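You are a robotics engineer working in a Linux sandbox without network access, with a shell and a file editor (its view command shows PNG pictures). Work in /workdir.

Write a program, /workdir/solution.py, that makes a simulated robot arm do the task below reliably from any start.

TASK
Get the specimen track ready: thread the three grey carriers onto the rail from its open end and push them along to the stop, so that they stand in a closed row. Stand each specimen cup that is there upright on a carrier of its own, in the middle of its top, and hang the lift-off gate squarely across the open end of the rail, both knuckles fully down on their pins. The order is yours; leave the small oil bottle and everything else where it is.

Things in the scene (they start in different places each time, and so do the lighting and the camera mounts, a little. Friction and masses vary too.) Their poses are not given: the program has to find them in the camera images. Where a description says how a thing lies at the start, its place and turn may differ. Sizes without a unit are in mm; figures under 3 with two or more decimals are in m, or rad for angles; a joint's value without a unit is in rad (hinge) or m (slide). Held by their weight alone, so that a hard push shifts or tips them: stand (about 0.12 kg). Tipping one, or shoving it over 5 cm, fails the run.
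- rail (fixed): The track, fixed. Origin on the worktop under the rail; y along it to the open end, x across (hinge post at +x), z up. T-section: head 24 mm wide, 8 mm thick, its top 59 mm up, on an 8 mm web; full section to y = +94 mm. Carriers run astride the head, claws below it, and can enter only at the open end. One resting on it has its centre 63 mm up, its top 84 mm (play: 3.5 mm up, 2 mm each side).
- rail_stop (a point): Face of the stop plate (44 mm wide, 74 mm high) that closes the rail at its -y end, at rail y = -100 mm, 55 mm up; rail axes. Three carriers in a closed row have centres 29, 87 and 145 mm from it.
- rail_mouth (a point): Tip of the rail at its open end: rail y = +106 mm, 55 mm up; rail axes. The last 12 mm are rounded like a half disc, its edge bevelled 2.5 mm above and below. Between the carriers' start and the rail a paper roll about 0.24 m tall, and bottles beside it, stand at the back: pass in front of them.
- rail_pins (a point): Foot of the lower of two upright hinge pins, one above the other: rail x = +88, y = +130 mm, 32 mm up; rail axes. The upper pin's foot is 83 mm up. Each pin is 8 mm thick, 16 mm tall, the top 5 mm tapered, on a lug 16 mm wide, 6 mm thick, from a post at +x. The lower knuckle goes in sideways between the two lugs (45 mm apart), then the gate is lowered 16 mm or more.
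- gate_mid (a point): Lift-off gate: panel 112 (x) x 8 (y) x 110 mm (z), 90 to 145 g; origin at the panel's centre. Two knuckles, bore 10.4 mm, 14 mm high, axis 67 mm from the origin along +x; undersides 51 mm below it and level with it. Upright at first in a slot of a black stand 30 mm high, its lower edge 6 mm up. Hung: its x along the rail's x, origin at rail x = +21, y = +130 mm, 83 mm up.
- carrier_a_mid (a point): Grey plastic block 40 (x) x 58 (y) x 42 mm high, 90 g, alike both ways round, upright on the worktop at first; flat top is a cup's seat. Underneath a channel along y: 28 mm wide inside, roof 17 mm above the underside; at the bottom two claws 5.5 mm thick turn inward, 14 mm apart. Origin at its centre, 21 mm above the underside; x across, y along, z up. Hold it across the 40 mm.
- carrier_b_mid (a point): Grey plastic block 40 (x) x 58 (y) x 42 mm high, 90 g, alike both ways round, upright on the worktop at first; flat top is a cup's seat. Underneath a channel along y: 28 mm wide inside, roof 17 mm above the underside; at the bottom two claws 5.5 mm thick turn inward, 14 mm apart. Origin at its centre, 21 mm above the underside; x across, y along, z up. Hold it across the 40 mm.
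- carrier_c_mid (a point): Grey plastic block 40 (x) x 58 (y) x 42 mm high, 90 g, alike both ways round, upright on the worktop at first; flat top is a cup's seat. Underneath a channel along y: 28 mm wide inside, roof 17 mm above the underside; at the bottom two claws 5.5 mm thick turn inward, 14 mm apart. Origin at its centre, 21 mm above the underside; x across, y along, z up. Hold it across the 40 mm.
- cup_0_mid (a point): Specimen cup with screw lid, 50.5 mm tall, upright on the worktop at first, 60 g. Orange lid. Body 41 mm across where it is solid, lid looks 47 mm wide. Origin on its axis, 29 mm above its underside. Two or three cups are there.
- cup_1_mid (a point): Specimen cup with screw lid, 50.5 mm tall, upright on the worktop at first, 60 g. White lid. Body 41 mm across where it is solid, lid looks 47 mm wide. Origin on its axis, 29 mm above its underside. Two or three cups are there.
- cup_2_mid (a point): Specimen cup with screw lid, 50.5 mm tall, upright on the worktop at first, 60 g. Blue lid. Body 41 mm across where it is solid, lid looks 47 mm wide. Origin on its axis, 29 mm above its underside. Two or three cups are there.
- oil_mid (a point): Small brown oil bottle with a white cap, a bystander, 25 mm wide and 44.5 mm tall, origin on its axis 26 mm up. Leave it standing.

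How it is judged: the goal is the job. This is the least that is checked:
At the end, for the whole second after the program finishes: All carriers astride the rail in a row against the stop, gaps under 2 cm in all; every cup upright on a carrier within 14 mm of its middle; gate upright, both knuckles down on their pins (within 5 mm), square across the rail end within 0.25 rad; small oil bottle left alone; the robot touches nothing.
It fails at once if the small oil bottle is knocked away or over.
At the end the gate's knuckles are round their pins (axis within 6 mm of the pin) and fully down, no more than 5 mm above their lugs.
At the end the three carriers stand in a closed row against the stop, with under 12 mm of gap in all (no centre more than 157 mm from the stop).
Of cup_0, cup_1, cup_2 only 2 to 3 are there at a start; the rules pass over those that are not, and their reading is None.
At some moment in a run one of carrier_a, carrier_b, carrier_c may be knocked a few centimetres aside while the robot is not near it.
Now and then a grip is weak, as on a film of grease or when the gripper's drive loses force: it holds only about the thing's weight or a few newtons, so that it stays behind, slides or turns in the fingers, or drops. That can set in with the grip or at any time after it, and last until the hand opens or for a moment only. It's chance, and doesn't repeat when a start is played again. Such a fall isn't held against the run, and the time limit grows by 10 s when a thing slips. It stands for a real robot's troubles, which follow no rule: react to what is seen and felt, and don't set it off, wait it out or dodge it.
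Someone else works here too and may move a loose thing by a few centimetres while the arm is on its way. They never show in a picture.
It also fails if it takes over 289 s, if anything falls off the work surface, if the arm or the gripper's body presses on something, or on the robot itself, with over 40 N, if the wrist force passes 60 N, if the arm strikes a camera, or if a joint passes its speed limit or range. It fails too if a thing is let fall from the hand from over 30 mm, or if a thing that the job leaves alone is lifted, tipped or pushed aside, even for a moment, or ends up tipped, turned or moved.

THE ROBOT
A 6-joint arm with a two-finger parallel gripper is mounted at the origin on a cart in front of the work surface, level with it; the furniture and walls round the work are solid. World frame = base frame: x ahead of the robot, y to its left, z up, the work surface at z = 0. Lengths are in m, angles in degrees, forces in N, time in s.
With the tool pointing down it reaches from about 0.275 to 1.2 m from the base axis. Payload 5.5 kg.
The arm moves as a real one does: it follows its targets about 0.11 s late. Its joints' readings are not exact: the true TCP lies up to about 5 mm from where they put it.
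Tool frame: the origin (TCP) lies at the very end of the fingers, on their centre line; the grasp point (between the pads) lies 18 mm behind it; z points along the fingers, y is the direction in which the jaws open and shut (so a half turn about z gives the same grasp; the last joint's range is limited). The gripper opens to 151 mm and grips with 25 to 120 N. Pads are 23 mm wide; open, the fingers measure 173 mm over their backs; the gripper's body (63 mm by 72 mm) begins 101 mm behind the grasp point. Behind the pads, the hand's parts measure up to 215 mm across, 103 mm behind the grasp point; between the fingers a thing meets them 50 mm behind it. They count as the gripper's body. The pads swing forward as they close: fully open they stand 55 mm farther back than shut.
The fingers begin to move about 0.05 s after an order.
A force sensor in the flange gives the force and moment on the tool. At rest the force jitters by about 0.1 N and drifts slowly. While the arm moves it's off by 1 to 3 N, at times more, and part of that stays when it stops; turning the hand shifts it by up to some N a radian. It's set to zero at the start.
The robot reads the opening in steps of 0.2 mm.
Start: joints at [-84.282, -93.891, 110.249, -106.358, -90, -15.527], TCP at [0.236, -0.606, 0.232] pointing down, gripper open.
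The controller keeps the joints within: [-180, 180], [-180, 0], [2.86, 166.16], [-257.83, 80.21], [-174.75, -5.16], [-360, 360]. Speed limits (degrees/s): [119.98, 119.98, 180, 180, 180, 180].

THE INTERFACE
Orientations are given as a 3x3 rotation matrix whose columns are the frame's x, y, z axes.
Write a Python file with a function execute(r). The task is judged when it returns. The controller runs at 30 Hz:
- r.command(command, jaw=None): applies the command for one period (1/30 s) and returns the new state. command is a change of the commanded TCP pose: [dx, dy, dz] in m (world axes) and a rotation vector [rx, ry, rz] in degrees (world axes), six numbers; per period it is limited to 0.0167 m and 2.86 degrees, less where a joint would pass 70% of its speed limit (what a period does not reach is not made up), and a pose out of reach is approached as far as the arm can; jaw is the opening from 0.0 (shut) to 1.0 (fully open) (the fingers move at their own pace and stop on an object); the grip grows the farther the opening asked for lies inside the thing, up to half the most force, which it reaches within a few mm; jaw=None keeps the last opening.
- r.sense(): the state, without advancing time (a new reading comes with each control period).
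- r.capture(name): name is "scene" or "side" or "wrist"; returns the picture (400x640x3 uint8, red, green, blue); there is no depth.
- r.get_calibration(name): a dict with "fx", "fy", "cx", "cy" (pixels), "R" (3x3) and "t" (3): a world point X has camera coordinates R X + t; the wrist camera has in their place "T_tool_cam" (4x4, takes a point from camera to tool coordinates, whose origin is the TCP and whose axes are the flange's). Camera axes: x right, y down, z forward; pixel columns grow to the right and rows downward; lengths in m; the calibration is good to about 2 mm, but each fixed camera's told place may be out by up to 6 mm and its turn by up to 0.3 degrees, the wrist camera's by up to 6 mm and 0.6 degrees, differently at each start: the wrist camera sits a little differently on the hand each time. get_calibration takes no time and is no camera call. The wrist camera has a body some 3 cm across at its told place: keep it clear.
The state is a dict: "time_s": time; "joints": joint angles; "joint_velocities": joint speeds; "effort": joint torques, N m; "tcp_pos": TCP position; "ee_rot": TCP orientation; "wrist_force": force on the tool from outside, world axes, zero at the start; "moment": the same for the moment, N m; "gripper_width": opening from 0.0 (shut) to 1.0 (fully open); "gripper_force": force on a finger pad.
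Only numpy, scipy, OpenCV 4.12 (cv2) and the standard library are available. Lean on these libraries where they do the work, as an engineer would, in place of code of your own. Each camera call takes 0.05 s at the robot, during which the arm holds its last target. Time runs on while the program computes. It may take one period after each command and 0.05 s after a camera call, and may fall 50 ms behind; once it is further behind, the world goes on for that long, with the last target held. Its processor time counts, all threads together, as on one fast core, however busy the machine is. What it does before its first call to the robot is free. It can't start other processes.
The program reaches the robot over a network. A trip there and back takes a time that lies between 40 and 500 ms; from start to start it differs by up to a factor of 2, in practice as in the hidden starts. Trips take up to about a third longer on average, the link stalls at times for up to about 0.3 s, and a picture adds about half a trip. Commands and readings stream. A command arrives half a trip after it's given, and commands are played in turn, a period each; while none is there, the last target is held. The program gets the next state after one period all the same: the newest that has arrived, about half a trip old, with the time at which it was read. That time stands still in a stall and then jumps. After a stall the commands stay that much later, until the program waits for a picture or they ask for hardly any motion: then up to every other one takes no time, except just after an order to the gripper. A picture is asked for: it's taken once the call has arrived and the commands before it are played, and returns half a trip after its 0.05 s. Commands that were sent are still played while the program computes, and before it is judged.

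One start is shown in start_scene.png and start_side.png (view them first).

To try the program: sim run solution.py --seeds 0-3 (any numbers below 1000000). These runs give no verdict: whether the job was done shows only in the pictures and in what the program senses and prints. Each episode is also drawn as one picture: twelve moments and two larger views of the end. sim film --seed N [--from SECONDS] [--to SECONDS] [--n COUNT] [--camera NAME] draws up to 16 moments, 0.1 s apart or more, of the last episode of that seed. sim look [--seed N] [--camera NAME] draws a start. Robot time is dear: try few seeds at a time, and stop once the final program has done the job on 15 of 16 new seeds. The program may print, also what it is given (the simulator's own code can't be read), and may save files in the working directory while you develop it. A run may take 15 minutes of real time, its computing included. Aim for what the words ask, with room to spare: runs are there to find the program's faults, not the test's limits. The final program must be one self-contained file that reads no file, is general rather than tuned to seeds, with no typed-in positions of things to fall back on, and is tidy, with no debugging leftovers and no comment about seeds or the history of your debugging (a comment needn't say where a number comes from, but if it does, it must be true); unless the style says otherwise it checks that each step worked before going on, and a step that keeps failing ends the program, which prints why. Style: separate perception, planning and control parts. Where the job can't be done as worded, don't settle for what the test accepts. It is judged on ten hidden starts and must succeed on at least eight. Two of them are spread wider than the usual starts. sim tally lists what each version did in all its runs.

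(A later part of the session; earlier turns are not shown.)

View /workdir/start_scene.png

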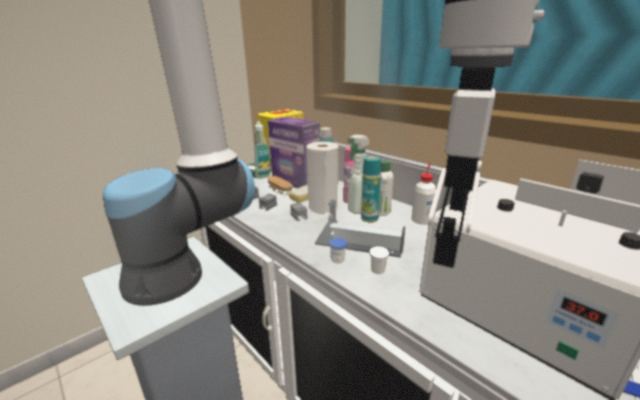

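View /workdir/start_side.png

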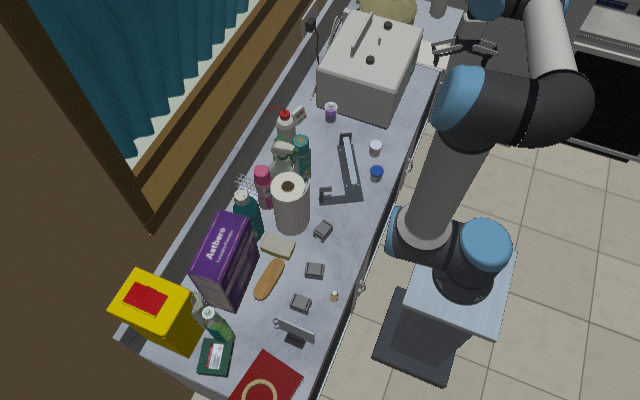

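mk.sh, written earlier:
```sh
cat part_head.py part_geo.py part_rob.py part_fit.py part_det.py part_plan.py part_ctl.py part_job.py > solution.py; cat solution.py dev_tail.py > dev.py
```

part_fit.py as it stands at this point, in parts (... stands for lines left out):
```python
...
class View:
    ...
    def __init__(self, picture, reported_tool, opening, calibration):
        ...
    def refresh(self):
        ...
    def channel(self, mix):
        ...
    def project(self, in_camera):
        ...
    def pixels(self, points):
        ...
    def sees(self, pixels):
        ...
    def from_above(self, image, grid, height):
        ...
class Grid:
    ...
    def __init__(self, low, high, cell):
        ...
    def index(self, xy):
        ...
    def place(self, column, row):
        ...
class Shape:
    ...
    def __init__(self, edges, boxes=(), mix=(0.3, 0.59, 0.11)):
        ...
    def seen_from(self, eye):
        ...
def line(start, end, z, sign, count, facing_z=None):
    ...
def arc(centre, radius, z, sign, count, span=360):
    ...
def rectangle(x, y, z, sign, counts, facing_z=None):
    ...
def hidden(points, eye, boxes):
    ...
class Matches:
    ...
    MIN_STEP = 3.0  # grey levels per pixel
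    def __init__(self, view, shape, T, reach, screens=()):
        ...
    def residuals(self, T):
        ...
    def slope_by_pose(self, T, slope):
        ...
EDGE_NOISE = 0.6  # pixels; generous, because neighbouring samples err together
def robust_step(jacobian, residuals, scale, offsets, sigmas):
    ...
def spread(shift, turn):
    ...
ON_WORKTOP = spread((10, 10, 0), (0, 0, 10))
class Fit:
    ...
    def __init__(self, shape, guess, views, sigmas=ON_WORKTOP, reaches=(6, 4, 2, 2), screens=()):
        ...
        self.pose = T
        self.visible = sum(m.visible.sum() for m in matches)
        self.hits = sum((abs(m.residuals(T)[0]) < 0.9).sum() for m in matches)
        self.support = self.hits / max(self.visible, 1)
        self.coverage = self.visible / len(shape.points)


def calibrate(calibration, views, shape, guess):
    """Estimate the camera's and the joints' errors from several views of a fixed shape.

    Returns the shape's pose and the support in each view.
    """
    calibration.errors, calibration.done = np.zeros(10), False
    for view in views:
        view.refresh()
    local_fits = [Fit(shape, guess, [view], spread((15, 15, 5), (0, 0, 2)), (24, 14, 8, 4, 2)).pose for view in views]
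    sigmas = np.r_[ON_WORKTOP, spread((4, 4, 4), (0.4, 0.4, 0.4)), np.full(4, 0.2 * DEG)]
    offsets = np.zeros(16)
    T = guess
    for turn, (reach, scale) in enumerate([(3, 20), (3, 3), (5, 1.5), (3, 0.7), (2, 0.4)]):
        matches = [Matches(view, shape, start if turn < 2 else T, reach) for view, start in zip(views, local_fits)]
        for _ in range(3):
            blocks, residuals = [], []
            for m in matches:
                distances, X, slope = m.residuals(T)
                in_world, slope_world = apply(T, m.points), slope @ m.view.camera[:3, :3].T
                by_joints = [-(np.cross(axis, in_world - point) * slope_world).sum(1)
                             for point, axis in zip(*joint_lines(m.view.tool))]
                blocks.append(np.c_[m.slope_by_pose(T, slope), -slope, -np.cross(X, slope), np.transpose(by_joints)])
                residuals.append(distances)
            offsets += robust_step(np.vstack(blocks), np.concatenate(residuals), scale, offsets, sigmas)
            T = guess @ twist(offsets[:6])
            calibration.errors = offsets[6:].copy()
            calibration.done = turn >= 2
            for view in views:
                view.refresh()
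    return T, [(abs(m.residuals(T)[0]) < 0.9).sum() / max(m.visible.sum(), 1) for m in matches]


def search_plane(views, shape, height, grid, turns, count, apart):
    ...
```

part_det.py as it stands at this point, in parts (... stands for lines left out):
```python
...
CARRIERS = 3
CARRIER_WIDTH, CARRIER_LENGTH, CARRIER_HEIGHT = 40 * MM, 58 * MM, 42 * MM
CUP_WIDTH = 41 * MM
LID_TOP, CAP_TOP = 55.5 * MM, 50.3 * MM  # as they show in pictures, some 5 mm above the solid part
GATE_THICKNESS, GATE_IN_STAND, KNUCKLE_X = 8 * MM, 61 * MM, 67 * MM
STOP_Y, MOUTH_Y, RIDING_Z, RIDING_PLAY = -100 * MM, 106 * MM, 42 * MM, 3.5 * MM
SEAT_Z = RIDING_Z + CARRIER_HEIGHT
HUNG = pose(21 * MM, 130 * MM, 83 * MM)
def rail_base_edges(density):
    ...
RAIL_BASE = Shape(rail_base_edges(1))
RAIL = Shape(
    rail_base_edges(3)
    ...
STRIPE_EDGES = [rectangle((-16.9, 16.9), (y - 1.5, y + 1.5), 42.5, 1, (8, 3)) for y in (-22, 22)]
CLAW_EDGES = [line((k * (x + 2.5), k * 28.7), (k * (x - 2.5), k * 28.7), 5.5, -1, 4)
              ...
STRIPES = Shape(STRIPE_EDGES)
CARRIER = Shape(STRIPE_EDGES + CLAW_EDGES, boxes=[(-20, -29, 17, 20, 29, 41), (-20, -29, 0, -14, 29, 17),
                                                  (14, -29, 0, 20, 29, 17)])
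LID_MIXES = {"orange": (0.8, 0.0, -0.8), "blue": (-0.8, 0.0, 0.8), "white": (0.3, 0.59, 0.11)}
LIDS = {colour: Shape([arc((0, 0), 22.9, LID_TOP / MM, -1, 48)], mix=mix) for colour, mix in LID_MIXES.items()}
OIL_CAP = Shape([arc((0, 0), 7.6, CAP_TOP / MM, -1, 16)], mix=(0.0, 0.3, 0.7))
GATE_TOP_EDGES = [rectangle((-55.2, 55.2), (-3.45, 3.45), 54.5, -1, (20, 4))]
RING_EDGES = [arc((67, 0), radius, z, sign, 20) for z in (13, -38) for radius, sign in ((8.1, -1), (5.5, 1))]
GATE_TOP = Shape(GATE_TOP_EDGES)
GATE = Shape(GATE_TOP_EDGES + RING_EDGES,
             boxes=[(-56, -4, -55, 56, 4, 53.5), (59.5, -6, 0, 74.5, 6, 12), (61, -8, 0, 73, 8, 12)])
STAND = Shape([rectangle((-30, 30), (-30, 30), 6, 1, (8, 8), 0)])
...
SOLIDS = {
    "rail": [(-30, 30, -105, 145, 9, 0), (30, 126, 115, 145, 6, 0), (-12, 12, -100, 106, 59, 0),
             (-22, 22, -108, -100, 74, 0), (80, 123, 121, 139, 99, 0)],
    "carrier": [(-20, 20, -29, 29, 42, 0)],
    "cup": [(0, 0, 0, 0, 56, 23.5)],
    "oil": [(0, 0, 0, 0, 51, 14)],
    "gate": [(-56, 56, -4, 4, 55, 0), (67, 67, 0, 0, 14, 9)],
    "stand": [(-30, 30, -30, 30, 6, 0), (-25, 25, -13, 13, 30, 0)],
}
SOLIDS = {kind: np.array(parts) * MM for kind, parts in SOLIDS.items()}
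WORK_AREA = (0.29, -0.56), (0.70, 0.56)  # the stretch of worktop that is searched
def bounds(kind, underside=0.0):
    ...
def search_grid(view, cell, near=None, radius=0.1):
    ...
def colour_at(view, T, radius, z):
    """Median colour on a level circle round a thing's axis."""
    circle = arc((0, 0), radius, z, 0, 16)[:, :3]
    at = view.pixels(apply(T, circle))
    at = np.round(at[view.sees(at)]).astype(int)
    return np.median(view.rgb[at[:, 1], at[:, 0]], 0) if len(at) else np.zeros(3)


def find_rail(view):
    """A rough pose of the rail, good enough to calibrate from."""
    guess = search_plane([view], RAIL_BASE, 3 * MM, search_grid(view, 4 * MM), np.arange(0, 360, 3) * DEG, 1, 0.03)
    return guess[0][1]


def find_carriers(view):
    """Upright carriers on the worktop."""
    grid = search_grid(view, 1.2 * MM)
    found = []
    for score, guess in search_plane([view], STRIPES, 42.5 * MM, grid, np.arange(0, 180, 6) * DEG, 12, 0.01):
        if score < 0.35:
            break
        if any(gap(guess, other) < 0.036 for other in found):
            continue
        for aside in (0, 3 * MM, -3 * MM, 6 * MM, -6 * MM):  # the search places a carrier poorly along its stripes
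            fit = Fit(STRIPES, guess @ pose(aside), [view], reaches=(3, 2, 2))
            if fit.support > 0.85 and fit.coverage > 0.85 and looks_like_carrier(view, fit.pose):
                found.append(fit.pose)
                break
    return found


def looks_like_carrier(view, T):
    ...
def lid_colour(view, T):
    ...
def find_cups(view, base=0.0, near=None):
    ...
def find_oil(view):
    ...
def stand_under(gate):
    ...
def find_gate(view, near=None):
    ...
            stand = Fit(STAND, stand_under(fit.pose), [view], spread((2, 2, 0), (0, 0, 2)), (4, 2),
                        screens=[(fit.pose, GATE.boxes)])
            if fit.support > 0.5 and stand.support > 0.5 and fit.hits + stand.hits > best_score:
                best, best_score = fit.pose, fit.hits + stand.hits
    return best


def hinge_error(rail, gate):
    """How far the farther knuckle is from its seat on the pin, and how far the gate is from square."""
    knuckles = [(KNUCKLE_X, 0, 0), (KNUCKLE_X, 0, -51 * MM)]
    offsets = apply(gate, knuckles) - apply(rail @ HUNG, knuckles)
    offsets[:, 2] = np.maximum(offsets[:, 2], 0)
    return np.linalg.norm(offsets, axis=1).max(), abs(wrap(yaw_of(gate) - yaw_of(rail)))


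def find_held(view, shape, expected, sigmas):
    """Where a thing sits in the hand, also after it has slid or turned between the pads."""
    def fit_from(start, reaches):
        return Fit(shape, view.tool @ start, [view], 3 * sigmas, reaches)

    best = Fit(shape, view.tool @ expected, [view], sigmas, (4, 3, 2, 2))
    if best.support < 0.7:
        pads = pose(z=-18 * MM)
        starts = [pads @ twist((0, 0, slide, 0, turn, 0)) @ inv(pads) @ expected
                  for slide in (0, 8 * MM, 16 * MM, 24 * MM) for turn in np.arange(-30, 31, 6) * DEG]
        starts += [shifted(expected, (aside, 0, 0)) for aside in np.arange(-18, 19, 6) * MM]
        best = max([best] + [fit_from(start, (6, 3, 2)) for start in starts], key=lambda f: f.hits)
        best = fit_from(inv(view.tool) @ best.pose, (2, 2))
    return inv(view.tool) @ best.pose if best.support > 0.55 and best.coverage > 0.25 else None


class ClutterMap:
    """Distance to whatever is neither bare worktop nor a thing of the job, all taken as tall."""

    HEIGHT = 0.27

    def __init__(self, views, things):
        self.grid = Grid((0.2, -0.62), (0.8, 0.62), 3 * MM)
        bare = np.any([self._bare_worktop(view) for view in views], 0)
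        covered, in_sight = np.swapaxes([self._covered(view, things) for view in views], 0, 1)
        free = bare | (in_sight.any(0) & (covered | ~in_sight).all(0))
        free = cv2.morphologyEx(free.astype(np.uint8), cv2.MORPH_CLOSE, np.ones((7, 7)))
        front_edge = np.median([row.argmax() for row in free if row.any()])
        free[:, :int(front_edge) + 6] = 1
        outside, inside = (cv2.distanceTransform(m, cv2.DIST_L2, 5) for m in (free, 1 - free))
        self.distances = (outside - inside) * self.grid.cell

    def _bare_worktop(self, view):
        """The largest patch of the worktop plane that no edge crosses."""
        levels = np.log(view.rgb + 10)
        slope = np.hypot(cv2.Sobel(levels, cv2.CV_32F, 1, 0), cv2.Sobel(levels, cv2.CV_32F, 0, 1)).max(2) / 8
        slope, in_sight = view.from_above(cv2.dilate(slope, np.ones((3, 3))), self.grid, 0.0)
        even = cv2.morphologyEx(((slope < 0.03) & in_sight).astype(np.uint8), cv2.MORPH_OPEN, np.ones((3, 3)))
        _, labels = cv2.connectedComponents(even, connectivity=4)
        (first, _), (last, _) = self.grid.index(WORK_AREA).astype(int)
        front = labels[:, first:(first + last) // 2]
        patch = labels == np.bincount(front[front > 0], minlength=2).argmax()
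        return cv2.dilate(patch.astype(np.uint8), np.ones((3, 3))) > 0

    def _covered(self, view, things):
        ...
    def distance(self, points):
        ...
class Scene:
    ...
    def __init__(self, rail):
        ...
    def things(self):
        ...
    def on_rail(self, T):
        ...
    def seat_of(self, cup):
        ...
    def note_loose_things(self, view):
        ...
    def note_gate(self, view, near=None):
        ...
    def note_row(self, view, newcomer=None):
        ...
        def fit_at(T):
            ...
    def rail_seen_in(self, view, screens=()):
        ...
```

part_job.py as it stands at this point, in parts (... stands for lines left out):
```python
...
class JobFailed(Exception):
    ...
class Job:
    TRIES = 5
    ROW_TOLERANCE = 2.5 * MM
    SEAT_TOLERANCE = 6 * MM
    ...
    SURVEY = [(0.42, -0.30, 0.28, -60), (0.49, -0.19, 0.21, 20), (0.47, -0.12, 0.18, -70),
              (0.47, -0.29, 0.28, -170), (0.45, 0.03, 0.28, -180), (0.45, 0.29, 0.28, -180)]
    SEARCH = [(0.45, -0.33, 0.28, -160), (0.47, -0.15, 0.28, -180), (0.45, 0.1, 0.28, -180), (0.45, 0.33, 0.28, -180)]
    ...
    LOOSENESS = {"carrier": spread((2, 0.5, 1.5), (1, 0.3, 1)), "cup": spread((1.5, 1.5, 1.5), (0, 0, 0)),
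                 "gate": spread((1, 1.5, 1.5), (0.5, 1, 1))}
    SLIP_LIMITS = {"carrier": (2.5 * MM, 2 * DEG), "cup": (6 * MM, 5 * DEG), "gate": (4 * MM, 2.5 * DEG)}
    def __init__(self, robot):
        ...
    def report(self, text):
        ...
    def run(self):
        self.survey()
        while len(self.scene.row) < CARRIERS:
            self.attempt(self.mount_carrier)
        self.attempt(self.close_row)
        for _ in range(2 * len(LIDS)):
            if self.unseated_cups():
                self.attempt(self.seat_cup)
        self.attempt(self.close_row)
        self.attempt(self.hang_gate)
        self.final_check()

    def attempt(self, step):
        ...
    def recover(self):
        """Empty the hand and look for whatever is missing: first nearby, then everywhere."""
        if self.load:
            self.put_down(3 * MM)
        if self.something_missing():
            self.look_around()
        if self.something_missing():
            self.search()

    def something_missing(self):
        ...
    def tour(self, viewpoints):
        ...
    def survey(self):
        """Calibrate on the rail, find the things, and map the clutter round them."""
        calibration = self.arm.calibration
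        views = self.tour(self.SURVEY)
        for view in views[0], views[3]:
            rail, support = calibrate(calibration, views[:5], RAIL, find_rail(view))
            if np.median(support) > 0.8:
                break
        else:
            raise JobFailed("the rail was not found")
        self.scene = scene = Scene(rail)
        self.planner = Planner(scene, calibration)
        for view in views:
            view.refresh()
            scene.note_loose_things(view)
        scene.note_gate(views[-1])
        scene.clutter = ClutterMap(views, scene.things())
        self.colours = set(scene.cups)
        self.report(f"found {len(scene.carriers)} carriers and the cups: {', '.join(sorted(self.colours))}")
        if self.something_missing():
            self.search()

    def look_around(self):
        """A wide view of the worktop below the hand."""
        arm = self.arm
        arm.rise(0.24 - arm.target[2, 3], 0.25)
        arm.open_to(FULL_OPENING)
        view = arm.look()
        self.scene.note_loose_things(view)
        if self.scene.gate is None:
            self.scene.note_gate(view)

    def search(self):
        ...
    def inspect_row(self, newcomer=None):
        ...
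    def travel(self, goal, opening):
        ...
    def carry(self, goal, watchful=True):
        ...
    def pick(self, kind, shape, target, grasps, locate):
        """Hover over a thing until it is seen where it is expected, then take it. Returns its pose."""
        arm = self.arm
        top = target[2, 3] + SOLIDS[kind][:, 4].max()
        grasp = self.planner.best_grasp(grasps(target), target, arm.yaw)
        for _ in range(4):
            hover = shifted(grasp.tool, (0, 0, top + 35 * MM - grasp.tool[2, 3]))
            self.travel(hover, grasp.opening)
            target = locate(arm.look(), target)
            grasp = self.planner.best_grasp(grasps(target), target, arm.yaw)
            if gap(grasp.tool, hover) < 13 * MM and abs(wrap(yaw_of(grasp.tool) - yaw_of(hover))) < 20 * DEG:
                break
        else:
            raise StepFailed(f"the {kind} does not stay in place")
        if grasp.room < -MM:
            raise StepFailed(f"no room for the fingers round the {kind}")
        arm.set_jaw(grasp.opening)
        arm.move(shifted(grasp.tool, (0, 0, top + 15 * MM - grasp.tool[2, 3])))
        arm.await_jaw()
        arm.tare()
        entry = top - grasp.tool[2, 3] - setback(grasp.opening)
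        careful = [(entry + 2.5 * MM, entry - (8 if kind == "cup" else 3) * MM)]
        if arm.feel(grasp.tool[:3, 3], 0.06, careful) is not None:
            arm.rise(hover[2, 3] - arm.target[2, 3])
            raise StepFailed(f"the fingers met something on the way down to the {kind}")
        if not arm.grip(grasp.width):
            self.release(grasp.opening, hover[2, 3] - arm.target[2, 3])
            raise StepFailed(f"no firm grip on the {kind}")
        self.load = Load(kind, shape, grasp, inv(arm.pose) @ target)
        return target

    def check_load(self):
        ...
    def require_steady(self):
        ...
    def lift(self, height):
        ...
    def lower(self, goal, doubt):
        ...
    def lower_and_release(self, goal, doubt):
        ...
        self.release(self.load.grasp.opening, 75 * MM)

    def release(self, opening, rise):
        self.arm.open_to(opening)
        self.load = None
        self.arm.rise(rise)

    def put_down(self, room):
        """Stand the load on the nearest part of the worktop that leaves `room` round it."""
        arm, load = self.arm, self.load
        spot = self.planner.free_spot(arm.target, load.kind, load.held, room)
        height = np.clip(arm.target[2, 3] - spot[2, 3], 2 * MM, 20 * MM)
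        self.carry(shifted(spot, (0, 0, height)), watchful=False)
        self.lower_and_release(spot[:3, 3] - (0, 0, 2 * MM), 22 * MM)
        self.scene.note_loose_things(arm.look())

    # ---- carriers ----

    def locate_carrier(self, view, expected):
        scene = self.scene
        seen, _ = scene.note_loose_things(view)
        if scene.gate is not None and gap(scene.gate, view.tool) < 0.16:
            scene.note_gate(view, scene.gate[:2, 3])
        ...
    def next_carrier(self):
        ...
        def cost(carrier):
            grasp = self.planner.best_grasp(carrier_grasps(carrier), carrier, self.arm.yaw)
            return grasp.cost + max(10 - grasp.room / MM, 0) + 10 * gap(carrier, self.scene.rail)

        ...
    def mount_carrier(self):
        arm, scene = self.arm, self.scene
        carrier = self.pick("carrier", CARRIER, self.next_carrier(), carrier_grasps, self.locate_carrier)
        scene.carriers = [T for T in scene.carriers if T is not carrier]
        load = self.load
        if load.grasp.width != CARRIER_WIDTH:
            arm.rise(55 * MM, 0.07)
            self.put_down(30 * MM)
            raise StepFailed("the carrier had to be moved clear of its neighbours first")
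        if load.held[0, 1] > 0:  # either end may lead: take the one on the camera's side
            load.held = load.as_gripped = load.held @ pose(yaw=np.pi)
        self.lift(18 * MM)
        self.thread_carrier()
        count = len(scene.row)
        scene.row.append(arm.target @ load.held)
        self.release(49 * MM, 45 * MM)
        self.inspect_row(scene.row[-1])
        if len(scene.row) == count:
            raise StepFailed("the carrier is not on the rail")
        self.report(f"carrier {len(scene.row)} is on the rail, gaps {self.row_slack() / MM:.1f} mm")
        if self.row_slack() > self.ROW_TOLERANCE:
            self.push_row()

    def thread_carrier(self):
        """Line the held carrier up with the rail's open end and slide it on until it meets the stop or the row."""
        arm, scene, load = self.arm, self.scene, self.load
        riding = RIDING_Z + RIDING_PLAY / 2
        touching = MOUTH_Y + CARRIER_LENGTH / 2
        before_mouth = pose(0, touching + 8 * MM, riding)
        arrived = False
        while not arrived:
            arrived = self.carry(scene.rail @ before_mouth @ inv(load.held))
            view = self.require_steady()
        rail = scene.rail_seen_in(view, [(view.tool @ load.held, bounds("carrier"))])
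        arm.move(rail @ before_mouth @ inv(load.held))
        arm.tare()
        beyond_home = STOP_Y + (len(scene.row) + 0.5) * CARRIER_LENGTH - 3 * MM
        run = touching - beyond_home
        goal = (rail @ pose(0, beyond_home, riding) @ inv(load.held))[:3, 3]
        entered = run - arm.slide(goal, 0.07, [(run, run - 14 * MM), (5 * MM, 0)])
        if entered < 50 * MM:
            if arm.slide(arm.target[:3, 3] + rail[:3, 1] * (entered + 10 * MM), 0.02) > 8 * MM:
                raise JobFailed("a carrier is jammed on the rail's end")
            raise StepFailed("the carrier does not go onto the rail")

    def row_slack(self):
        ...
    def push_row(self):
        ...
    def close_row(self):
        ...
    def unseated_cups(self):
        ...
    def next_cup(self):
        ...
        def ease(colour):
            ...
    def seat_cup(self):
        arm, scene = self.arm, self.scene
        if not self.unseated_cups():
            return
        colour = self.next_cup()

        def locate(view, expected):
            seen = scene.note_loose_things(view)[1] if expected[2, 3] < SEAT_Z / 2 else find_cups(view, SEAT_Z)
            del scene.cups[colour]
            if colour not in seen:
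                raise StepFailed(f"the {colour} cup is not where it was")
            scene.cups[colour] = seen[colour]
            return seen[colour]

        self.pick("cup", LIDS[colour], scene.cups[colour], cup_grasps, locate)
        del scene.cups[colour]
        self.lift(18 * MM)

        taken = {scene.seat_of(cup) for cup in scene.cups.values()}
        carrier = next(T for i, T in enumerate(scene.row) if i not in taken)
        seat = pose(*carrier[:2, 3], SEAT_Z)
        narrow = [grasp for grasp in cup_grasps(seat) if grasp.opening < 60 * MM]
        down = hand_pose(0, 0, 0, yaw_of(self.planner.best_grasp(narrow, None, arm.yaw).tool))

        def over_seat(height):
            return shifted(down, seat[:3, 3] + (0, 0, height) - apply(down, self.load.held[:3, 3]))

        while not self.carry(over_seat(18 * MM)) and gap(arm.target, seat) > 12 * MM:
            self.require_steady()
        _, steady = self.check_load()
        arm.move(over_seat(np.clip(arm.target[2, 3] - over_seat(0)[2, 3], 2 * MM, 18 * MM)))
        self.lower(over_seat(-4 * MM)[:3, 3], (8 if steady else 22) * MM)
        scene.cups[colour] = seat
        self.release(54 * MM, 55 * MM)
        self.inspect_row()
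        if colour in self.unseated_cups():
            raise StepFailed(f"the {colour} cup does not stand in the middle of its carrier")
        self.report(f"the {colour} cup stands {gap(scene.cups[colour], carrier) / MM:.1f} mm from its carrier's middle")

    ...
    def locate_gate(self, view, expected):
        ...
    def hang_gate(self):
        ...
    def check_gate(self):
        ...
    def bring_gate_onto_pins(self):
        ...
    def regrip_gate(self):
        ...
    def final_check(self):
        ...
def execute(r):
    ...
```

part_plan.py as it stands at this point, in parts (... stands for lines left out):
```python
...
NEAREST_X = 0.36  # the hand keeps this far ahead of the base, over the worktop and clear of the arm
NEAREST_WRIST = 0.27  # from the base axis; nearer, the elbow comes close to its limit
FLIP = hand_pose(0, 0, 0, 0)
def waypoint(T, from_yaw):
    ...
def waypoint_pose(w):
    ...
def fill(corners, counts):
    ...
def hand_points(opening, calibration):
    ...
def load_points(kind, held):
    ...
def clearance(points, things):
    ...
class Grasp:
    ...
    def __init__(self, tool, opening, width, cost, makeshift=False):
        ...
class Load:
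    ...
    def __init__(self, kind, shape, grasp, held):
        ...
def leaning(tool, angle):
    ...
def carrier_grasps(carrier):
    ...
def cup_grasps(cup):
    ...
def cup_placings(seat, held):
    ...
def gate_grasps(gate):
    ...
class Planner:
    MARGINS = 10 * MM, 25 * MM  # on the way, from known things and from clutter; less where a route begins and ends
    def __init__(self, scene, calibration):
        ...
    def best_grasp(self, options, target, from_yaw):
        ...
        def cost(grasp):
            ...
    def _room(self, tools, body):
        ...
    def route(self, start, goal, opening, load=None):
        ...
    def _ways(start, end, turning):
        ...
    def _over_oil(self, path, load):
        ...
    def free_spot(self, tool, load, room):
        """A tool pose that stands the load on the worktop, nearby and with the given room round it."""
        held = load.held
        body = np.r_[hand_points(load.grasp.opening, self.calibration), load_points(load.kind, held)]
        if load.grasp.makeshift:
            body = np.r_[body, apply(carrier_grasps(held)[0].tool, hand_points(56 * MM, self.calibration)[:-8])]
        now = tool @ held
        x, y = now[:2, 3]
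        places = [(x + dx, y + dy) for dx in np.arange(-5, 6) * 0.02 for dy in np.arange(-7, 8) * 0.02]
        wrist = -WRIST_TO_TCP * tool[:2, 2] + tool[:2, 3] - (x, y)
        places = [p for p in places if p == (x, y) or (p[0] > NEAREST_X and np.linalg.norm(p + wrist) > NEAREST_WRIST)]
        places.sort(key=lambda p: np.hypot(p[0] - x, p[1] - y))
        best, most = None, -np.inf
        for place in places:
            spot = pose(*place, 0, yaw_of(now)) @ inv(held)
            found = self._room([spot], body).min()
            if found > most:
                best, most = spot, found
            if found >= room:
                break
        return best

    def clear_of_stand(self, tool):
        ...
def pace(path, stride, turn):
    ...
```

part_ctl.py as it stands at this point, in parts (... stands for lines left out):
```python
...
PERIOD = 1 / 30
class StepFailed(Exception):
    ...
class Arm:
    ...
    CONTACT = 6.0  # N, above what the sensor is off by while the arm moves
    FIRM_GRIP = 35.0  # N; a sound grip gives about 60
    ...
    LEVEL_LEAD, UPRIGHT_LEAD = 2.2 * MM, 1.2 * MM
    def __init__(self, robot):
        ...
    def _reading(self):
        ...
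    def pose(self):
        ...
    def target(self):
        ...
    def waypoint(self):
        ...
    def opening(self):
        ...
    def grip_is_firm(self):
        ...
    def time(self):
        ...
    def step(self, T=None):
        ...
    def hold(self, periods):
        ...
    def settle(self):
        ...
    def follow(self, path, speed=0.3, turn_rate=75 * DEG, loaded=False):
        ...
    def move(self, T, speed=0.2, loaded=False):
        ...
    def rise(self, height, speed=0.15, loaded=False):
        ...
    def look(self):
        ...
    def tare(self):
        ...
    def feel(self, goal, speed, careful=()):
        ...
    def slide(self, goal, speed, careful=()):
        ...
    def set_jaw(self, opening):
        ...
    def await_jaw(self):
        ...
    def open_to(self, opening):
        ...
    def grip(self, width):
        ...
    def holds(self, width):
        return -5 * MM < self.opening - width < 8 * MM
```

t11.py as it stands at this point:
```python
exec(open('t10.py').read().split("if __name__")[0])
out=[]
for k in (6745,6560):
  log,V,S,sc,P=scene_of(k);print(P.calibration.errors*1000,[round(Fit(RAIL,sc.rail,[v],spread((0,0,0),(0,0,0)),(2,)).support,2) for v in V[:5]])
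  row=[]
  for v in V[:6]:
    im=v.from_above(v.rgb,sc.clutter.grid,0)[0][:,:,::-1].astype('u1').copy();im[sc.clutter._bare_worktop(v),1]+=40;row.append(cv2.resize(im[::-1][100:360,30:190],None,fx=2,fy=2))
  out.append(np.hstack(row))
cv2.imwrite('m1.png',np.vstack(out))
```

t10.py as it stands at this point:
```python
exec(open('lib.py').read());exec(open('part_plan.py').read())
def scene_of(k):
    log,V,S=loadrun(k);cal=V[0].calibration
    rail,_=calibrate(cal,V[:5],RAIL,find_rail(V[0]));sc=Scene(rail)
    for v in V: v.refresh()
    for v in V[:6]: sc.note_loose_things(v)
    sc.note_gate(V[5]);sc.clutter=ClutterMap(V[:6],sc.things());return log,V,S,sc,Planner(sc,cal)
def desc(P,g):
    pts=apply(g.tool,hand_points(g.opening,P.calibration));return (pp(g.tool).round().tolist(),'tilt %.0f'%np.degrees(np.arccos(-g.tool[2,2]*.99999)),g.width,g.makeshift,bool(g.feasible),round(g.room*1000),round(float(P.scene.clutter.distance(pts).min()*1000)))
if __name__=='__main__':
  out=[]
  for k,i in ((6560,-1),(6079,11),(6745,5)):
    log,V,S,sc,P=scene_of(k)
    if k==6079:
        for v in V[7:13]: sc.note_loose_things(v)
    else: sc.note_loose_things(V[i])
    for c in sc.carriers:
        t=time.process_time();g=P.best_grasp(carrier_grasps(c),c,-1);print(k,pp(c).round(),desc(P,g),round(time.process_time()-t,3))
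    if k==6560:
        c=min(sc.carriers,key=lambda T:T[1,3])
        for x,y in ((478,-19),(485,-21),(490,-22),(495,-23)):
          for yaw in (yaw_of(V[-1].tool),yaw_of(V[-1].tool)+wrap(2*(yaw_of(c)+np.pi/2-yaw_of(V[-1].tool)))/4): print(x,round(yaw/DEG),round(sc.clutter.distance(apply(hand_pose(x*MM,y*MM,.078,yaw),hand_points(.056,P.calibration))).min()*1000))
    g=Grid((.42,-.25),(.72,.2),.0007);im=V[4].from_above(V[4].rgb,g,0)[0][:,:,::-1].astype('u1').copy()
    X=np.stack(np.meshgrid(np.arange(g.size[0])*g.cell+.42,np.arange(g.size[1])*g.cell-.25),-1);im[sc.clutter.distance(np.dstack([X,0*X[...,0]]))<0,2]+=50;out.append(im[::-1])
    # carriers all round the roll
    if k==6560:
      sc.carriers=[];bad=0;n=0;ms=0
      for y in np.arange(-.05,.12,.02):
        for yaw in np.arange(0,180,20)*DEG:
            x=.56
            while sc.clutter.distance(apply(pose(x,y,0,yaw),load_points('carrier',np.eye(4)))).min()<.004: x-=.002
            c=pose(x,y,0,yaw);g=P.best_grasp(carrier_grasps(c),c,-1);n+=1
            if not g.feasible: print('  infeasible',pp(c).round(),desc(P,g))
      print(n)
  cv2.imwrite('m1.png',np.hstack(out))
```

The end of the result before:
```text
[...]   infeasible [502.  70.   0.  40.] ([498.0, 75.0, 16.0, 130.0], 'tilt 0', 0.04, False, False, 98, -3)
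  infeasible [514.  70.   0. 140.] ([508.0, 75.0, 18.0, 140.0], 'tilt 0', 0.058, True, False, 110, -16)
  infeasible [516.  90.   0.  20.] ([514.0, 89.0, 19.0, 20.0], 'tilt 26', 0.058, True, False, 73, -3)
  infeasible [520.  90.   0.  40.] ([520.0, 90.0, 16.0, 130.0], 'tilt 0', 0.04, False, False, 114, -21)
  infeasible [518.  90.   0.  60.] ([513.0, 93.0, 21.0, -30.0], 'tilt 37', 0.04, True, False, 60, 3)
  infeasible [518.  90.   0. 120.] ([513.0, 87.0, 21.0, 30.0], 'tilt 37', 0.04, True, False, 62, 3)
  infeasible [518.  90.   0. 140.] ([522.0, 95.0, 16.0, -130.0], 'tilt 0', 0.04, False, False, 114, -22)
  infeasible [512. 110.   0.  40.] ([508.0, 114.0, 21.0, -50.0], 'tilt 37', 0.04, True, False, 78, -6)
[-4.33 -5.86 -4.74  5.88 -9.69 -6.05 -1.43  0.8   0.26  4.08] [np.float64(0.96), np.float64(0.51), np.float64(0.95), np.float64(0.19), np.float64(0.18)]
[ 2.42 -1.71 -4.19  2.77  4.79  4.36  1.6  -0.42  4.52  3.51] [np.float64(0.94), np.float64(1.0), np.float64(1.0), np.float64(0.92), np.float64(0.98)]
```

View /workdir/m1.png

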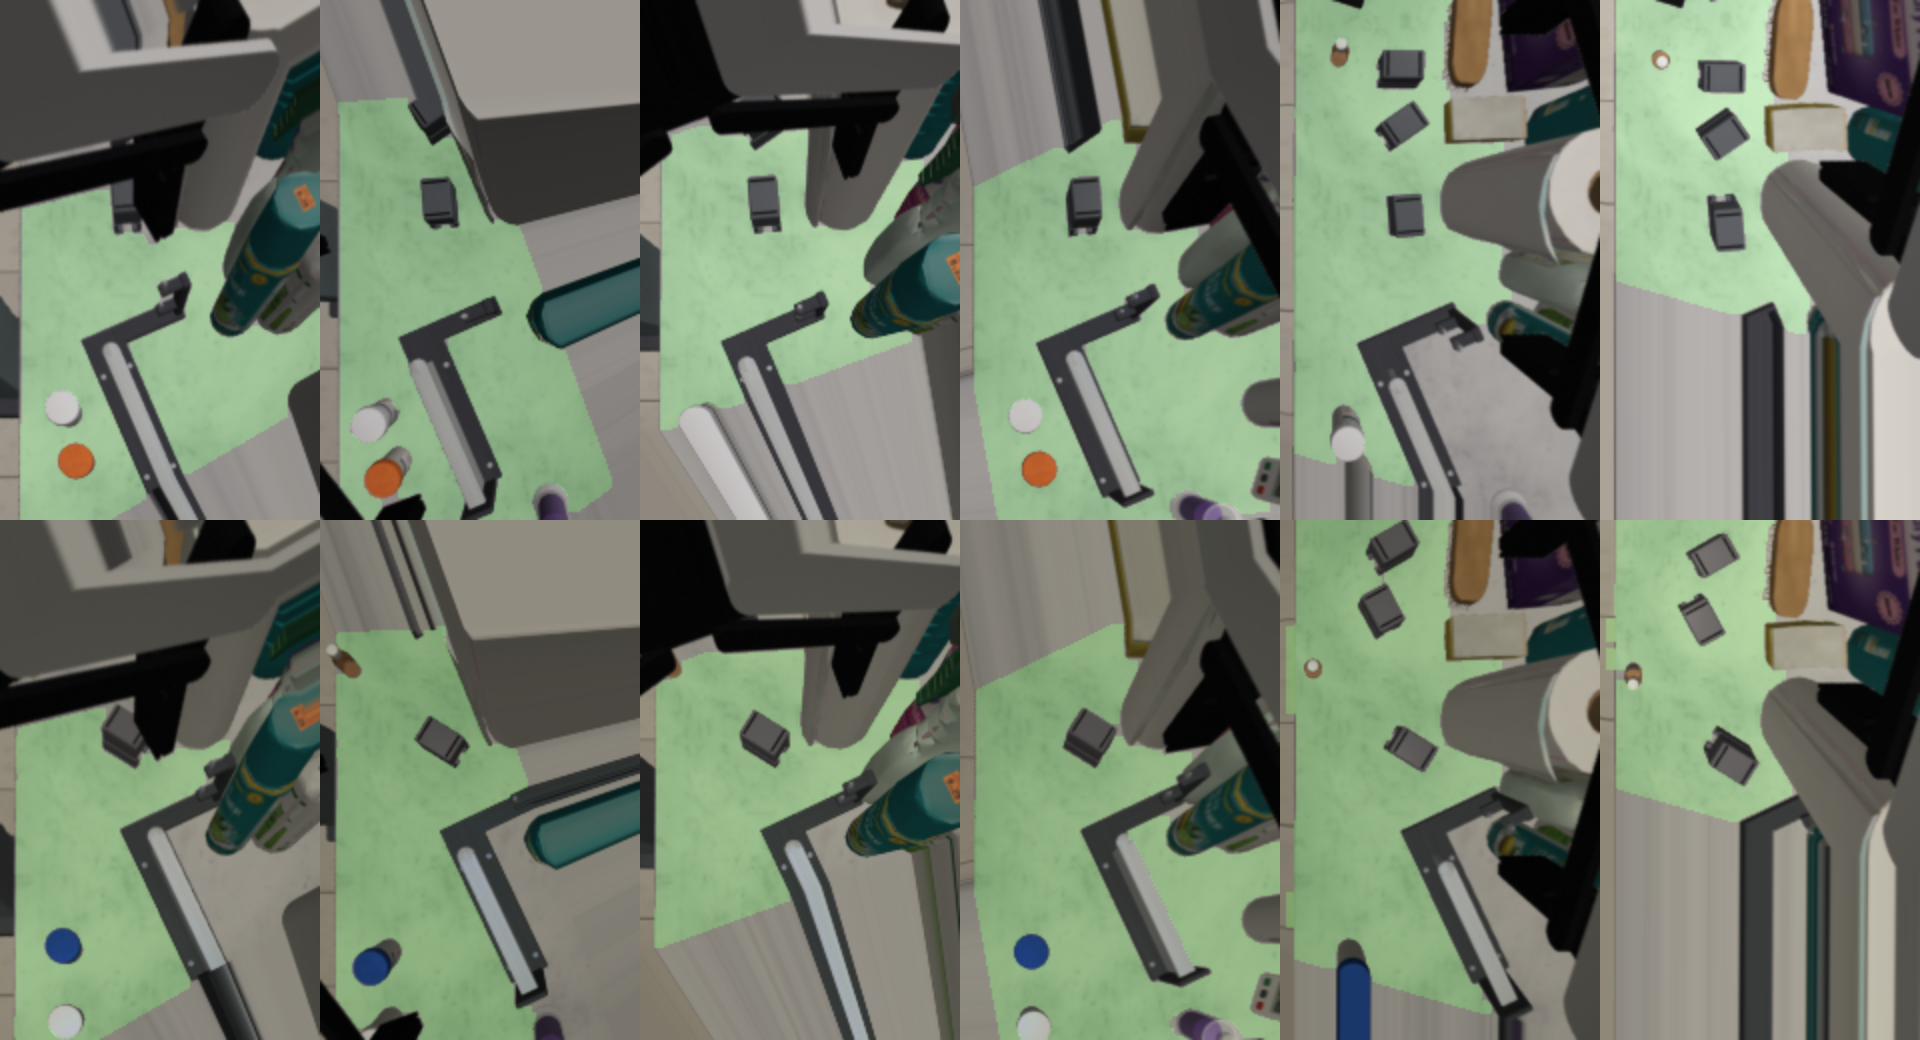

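```bash
cd /workdir; python3 - <<'E'
s=open('part_fit.py').read()
s=s.replace('''def calibrate(calibration, views, shape, guess):
    """Estimate the camera's and the joints' errors from several views of a fixed shape.

    Returns the shape's pose and the support in each view.
    """
    calibration.errors, calibration.done = np.zeros(10), False
    for view in views:
        view.refresh()
    local_fits = [Fit(shape, guess, [view], spread((15, 15, 5), (0, 0, 2)), (24, 14, 8, 4, 2)).pose for view in views]
''','''def calibrate(calibration, views, shape, local_fits):
    """Estimate the camera's and the joints' errors from several views of a fixed shape,
    given the pose it seems to have in each. Returns its true pose and the support in each view."""
    guess = local_fits[0]
''')
open('part_fit.py','w').write(s)
s=open('part_det.py').read()
a=s.index("def find_rail");b=s.index("def find_carriers")
s=s[:a]+'''def find_rail(views):
    """Find the rail and calibrate on it. Returns its pose, or None."""
    def search(view, grid, turns):
        return search_plane([view], RAIL_BASE, 3 * MM, grid, turns * DEG, 1, 0.03)[0]

    _, rough = max((search(view, search_grid(view, 4 * MM), np.arange(0, 360, 3)) for view in views), key=lambda f: f[0])
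    turns = yaw_of(rough) / DEG + np.arange(-4, 4.1, 1)
    nearby = Grid(rough[:2, 3] - 0.03, rough[:2, 3] + 0.03, 2 * MM)
    fits = [Fit(RAIL, search(view, nearby, turns)[1], [view], spread((5, 5, 5), (0.5, 0.5, 1)), (6, 4, 3, 2))
            for view in views]
    usable = [(view, fit.pose) for view, fit in zip(views, fits) if fit.support > 0.7]
    if len(usable) < 3:
        return None
    rail, support = calibrate(views[0].calibration, [view for view, _ in usable], RAIL, [T for _, T in usable])
    return rail if min(support) > 0.7 else None


'''+s[b:]
s=s.replace("[self._bare_worktop(view) for view in views]","[self._bare_worktop(view, dict(things)[\"rail\"]) for view in views]")
s=s.replace('''    def _bare_worktop(self, view):
        """The largest patch of the worktop plane that no edge crosses."""
''','''    def _bare_worktop(self, view, rail):
        """The largest patch of the worktop plane that no edge crosses, and the like behind the rail."""
''')
s=s.replace('''        return cv2.dilate(patch.astype(np.uint8), np.ones((3, 3))) > 0
''','''        behind_rail = apply(rail, np.linspace((42, -90, 0), (42, 100, 0), 20) * MM)
        columns, rows = np.round(self.grid.index(behind_rail[:, :2])).astype(int).T
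        votes = np.bincount(labels[rows, columns], minlength=2)[1:]
        if votes.max() >= 8:
            level, behind = view.from_above(levels, self.grid, 0.0)[0], labels == votes.argmax() + 1
            if np.abs(level[behind].mean(0) - level[patch].mean(0)).max() < 0.2:
                patch |= behind
        return cv2.dilate(patch.astype(np.uint8), np.ones((3, 3))) > 0
''')
a=s.index("    if best.support < 0.7:\n        pads");b=s.index("def hinge_error") if s.index("def hinge_error")>a else s.index("class ClutterMap")
s=s[:a]+'''    if best.support < 0.65:
        pads = pose(z=-18 * MM)
        turns = np.arange(-30, 31, 6) * DEG if sigmas[3:].max() > 0.1 * DEG else [0]
        starts = [pads @ twist((0, 0, slide, 0, turn, 0)) @ inv(pads) @ expected
                  for slide in np.arange(0, 50, 8) * MM for turn in turns]
        starts += [shifted(expected, (aside, 0, 0)) for aside in np.arange(-18, 19, 6) * MM]
        best = max((fit_from(start, (6, 3)) for start in starts), key=lambda f: f.hits)
        best = fit_from(inv(view.tool) @ best.pose, (2, 2))
    held = inv(view.tool) @ best.pose
    between_pads = abs(held[1, 3]) < 2.5 * MM
    return held if best.support > 0.65 and best.coverage > 0.25 and between_pads else None


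'''+s[b:]
open('part_det.py','w').write(s)
s=open('part_job.py').read()
a=s.index("        calibration = self.arm.calibration\n");b=s.index("        self.scene = scene = Scene(rail)")
s=s[:a]+'''        views = self.tour(self.SURVEY)
        rail = find_rail(views[:5])
        if rail is None:
            raise JobFailed("the rail was not found")
'''+s[b:]
s=s.replace("Planner(scene, calibration)","Planner(scene, self.arm.calibration)")
s=s.replace("""        grasp = self.planner.best_grasp(grasps(target), target, arm.yaw)
        for _ in range(4):""","""
        def plan():
            best = self.planner.best_grasp(grasps(target), target, arm.yaw)
            if not best.feasible:
                raise StepFailed(f"no room for the hand round the {kind}")
            return best

        grasp = plan()
        for _ in range(4):""")
s=s.replace("""            grasp = self.planner.best_grasp(grasps(target), target, arm.yaw)
            if gap(grasp.tool, hover) < 13 * MM and abs(wrap(yaw_of(grasp.tool) - yaw_of(hover))) < 20 * DEG:
""","""            grasp = plan()
            if gap(grasp.tool, hover) < 13 * MM and np.linalg.norm(untwist(inv(hover) @ grasp.tool)[3:]) < 16 * DEG:
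""")
s=s.replace("""        if grasp.room < -MM:
            raise StepFailed(f"no room for the fingers round the {kind}")
""","")
s=s.replace("""        entry = top - grasp.tool[2, 3] - setback(grasp.opening)
""","""        finger_ends = np.min([apply(grasp.tool, hull)[:, 2] for hull in hand_hulls(grasp.opening)])
        entry = top - finger_ends
""")
s=s.replace("self.planner.best_grasp(carrier_grasps(carrier), carrier, self.arm.yaw)\n            return grasp.cost +","self.planner.best_grasp(carrier_grasps(carrier), carrier, self.arm.yaw)\n            return not grasp.feasible, grasp.cost +")
a=s.index("    def put_down(");b=s.index("    # ---- carriers")
s=s[:a]+'''    def put_down(self, room, doubt):
        """Stand the load on the nearest part of the worktop that leaves `room` round it."""
        arm = self.arm
        spot = self.planner.free_spot(arm.target, self.load, room)
        height = np.clip(arm.target[2, 3] - spot[2, 3], 2 * MM, doubt + 3 * MM)
        self.carry(shifted(spot, (0, 0, height)), watchful=False)
        self.lower_and_release(spot[:3, 3] - (0, 0, 2 * MM), doubt + 2 * MM)
        self.scene.note_loose_things(arm.look())

'''+s[b:]
s=s.replace("self.put_down(3 * MM)","self.put_down(3 * MM, 38 * MM)  # it may have dropped, and stand below the fingers")
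s=s.replace("""        if load.grasp.width != CARRIER_WIDTH:
            arm.rise(55 * MM, 0.07)
            self.put_down(30 * MM)
            raise StepFailed("the carrier had to be moved clear of its neighbours first")
""","""        if load.grasp.makeshift:
            return self.move_into_the_open()
""")
s=s.replace("    def thread_carrier(self):",'''    def move_into_the_open(self):
        """Take a hemmed-in carrier to where it can be gripped properly."""
        arm = self.arm
        start = arm.target
        if not (arm.rise(12 * MM, 0.05, loaded=True) and arm.holds(self.load.grasp.width)):
            self.lower_and_release(start[:3, 3], 12 * MM)
            raise StepFailed("the carrier slips as it is lifted")
        self.put_down(20 * MM, 12 * MM)
        self.report("moved a carrier into the open")
        self.recover()

    def thread_carrier(self):''')
s=s.replace("""        while len(self.scene.row) < CARRIERS:
            self.attempt(self.mount_carrier)
""","""        for _ in range(3 * CARRIERS):
            if len(self.scene.row) < CARRIERS:
                self.attempt(self.mount_carrier)
        if len(self.scene.row) < CARRIERS:
            raise JobFailed("no place was found where a carrier can be gripped properly")
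""")
a=s.index("        narrow = [grasp");b=s.index("        while not self.carry(over_seat")
s=s[:a]+'''        placing = self.planner.best_grasp(cup_placings(seat, self.load.held), None, arm.yaw).tool

        def over_seat(height):
            return shifted(placing, seat[:3, 3] + (0, 0, height) - apply(placing, self.load.held[:3, 3]))

'''+s[b:]
s=s.replace("""        arm.rise(0.24 - arm.target[2, 3], 0.25)
""","""        arm.rise(0.24 - arm.target[2, 3], 0.25)
        arm.move(hand_pose(*arm.target[:3, 3], arm.yaw))
""")
open('part_job.py','w').write(s)
s=open('part_ctl.py').read()
s=s.replace("return -5 * MM < self.opening - width < 8 * MM",'return -5 * MM < self.opening - width < 8 * MM and self.state["gripper_force"] > 0.2')
open('part_ctl.py','w').write(s)
E
sed -i 's/rail,_=calibrate(cal,V\[:5\],RAIL,find_rail(V\[0\]))/cal.errors=np.zeros(10);cal.done=False;[v.refresh() for v in V];rail=find_rail(V[:5])/' t10.py
cat > t11.py <<'E'
exec(open('t10.py').read().split("if __name__")[0])
out=[]
for f in glob.glob('d/run*.pkl'):
  k=int(f[5:-4])
  try: log,V,S,sc,P=scene_of(k)
  except Exception as e: print(k,repr(e));continue
  print(k,P.calibration.errors*1000,np.array([Fit(RAIL,sc.rail,[v],spread((0,0,0),(0,0,0)),(2,)).support for v in V[:5]]))
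  out.append(np.clip(128+sc.clutter.distances*3000,0,255).astype('u1')[::-1]//2+(sc.clutter.distances[::-1]>0).astype('u1')*100)
cv2.imwrite('m1.png',np.hstack(out))
E
OMP_NUM_THREADS=1 python3 t11.py; sh mk.sh; sed -i "s/^INJECT=.*/INJECT=[('carrier',35,40.0),('cup',25,41.0),('gate',50,7.95)]/" dev.py; sim run dev.py --seeds 10-12 | grep -v "rail \["
```

View /workdir/m1.png

```text
6560 KeyError('rail')
5820 KeyError('rail')
6745 KeyError('rail')
2524 KeyError('rail')
9492 KeyError('rail')
3200 KeyError('rail')
9252 KeyError('rail')
8639 KeyError('rail')
6079 KeyError('rail')
seed 10: ran (14.32 s, 0.22 s of it while the program computed)
  peaks (forces smoothed over 0.04 s; joint_speed as a share of its limit): {'wrist_N': 2.27, 'joint_speed': 0.44}
  printed:
    log 6560
    Stopped: the rail was not found
seed 11: ran (14.44 s, 0.22 s of it while the program computed)
  peaks (forces smoothed over 0.04 s; joint_speed as a share of its limit): {'wrist_N': 2.05, 'joint_speed': 0.44}
  printed:
    log 6745
    Stopped: the rail was not found
seed 12: ran (14.76 s, 0.21 s of it while the program computed)
  peaks (forces smoothed over 0.04 s; joint_speed as a share of its limit): {'wrist_N': 2.0, 'joint_speed': 0.44}
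  printed:
    log 6079
    Stopped: the rail was not found
seed 10 drawn, picture: /workdir/pics/film_29_10.png
seed 11 drawn, picture: /workdir/pics/film_29_11.png
seed 12 drawn, picture: /workdir/pics/film_29_12.png
3 run
Traceback (most recent call last):
  File "/workdir/t11.py", line 9, in <module>
    cv2.imwrite('m1.png',np.hstack(out))
                         ~~~~~~~~~^^^^^
ValueError: need at least one array to concatenate
```

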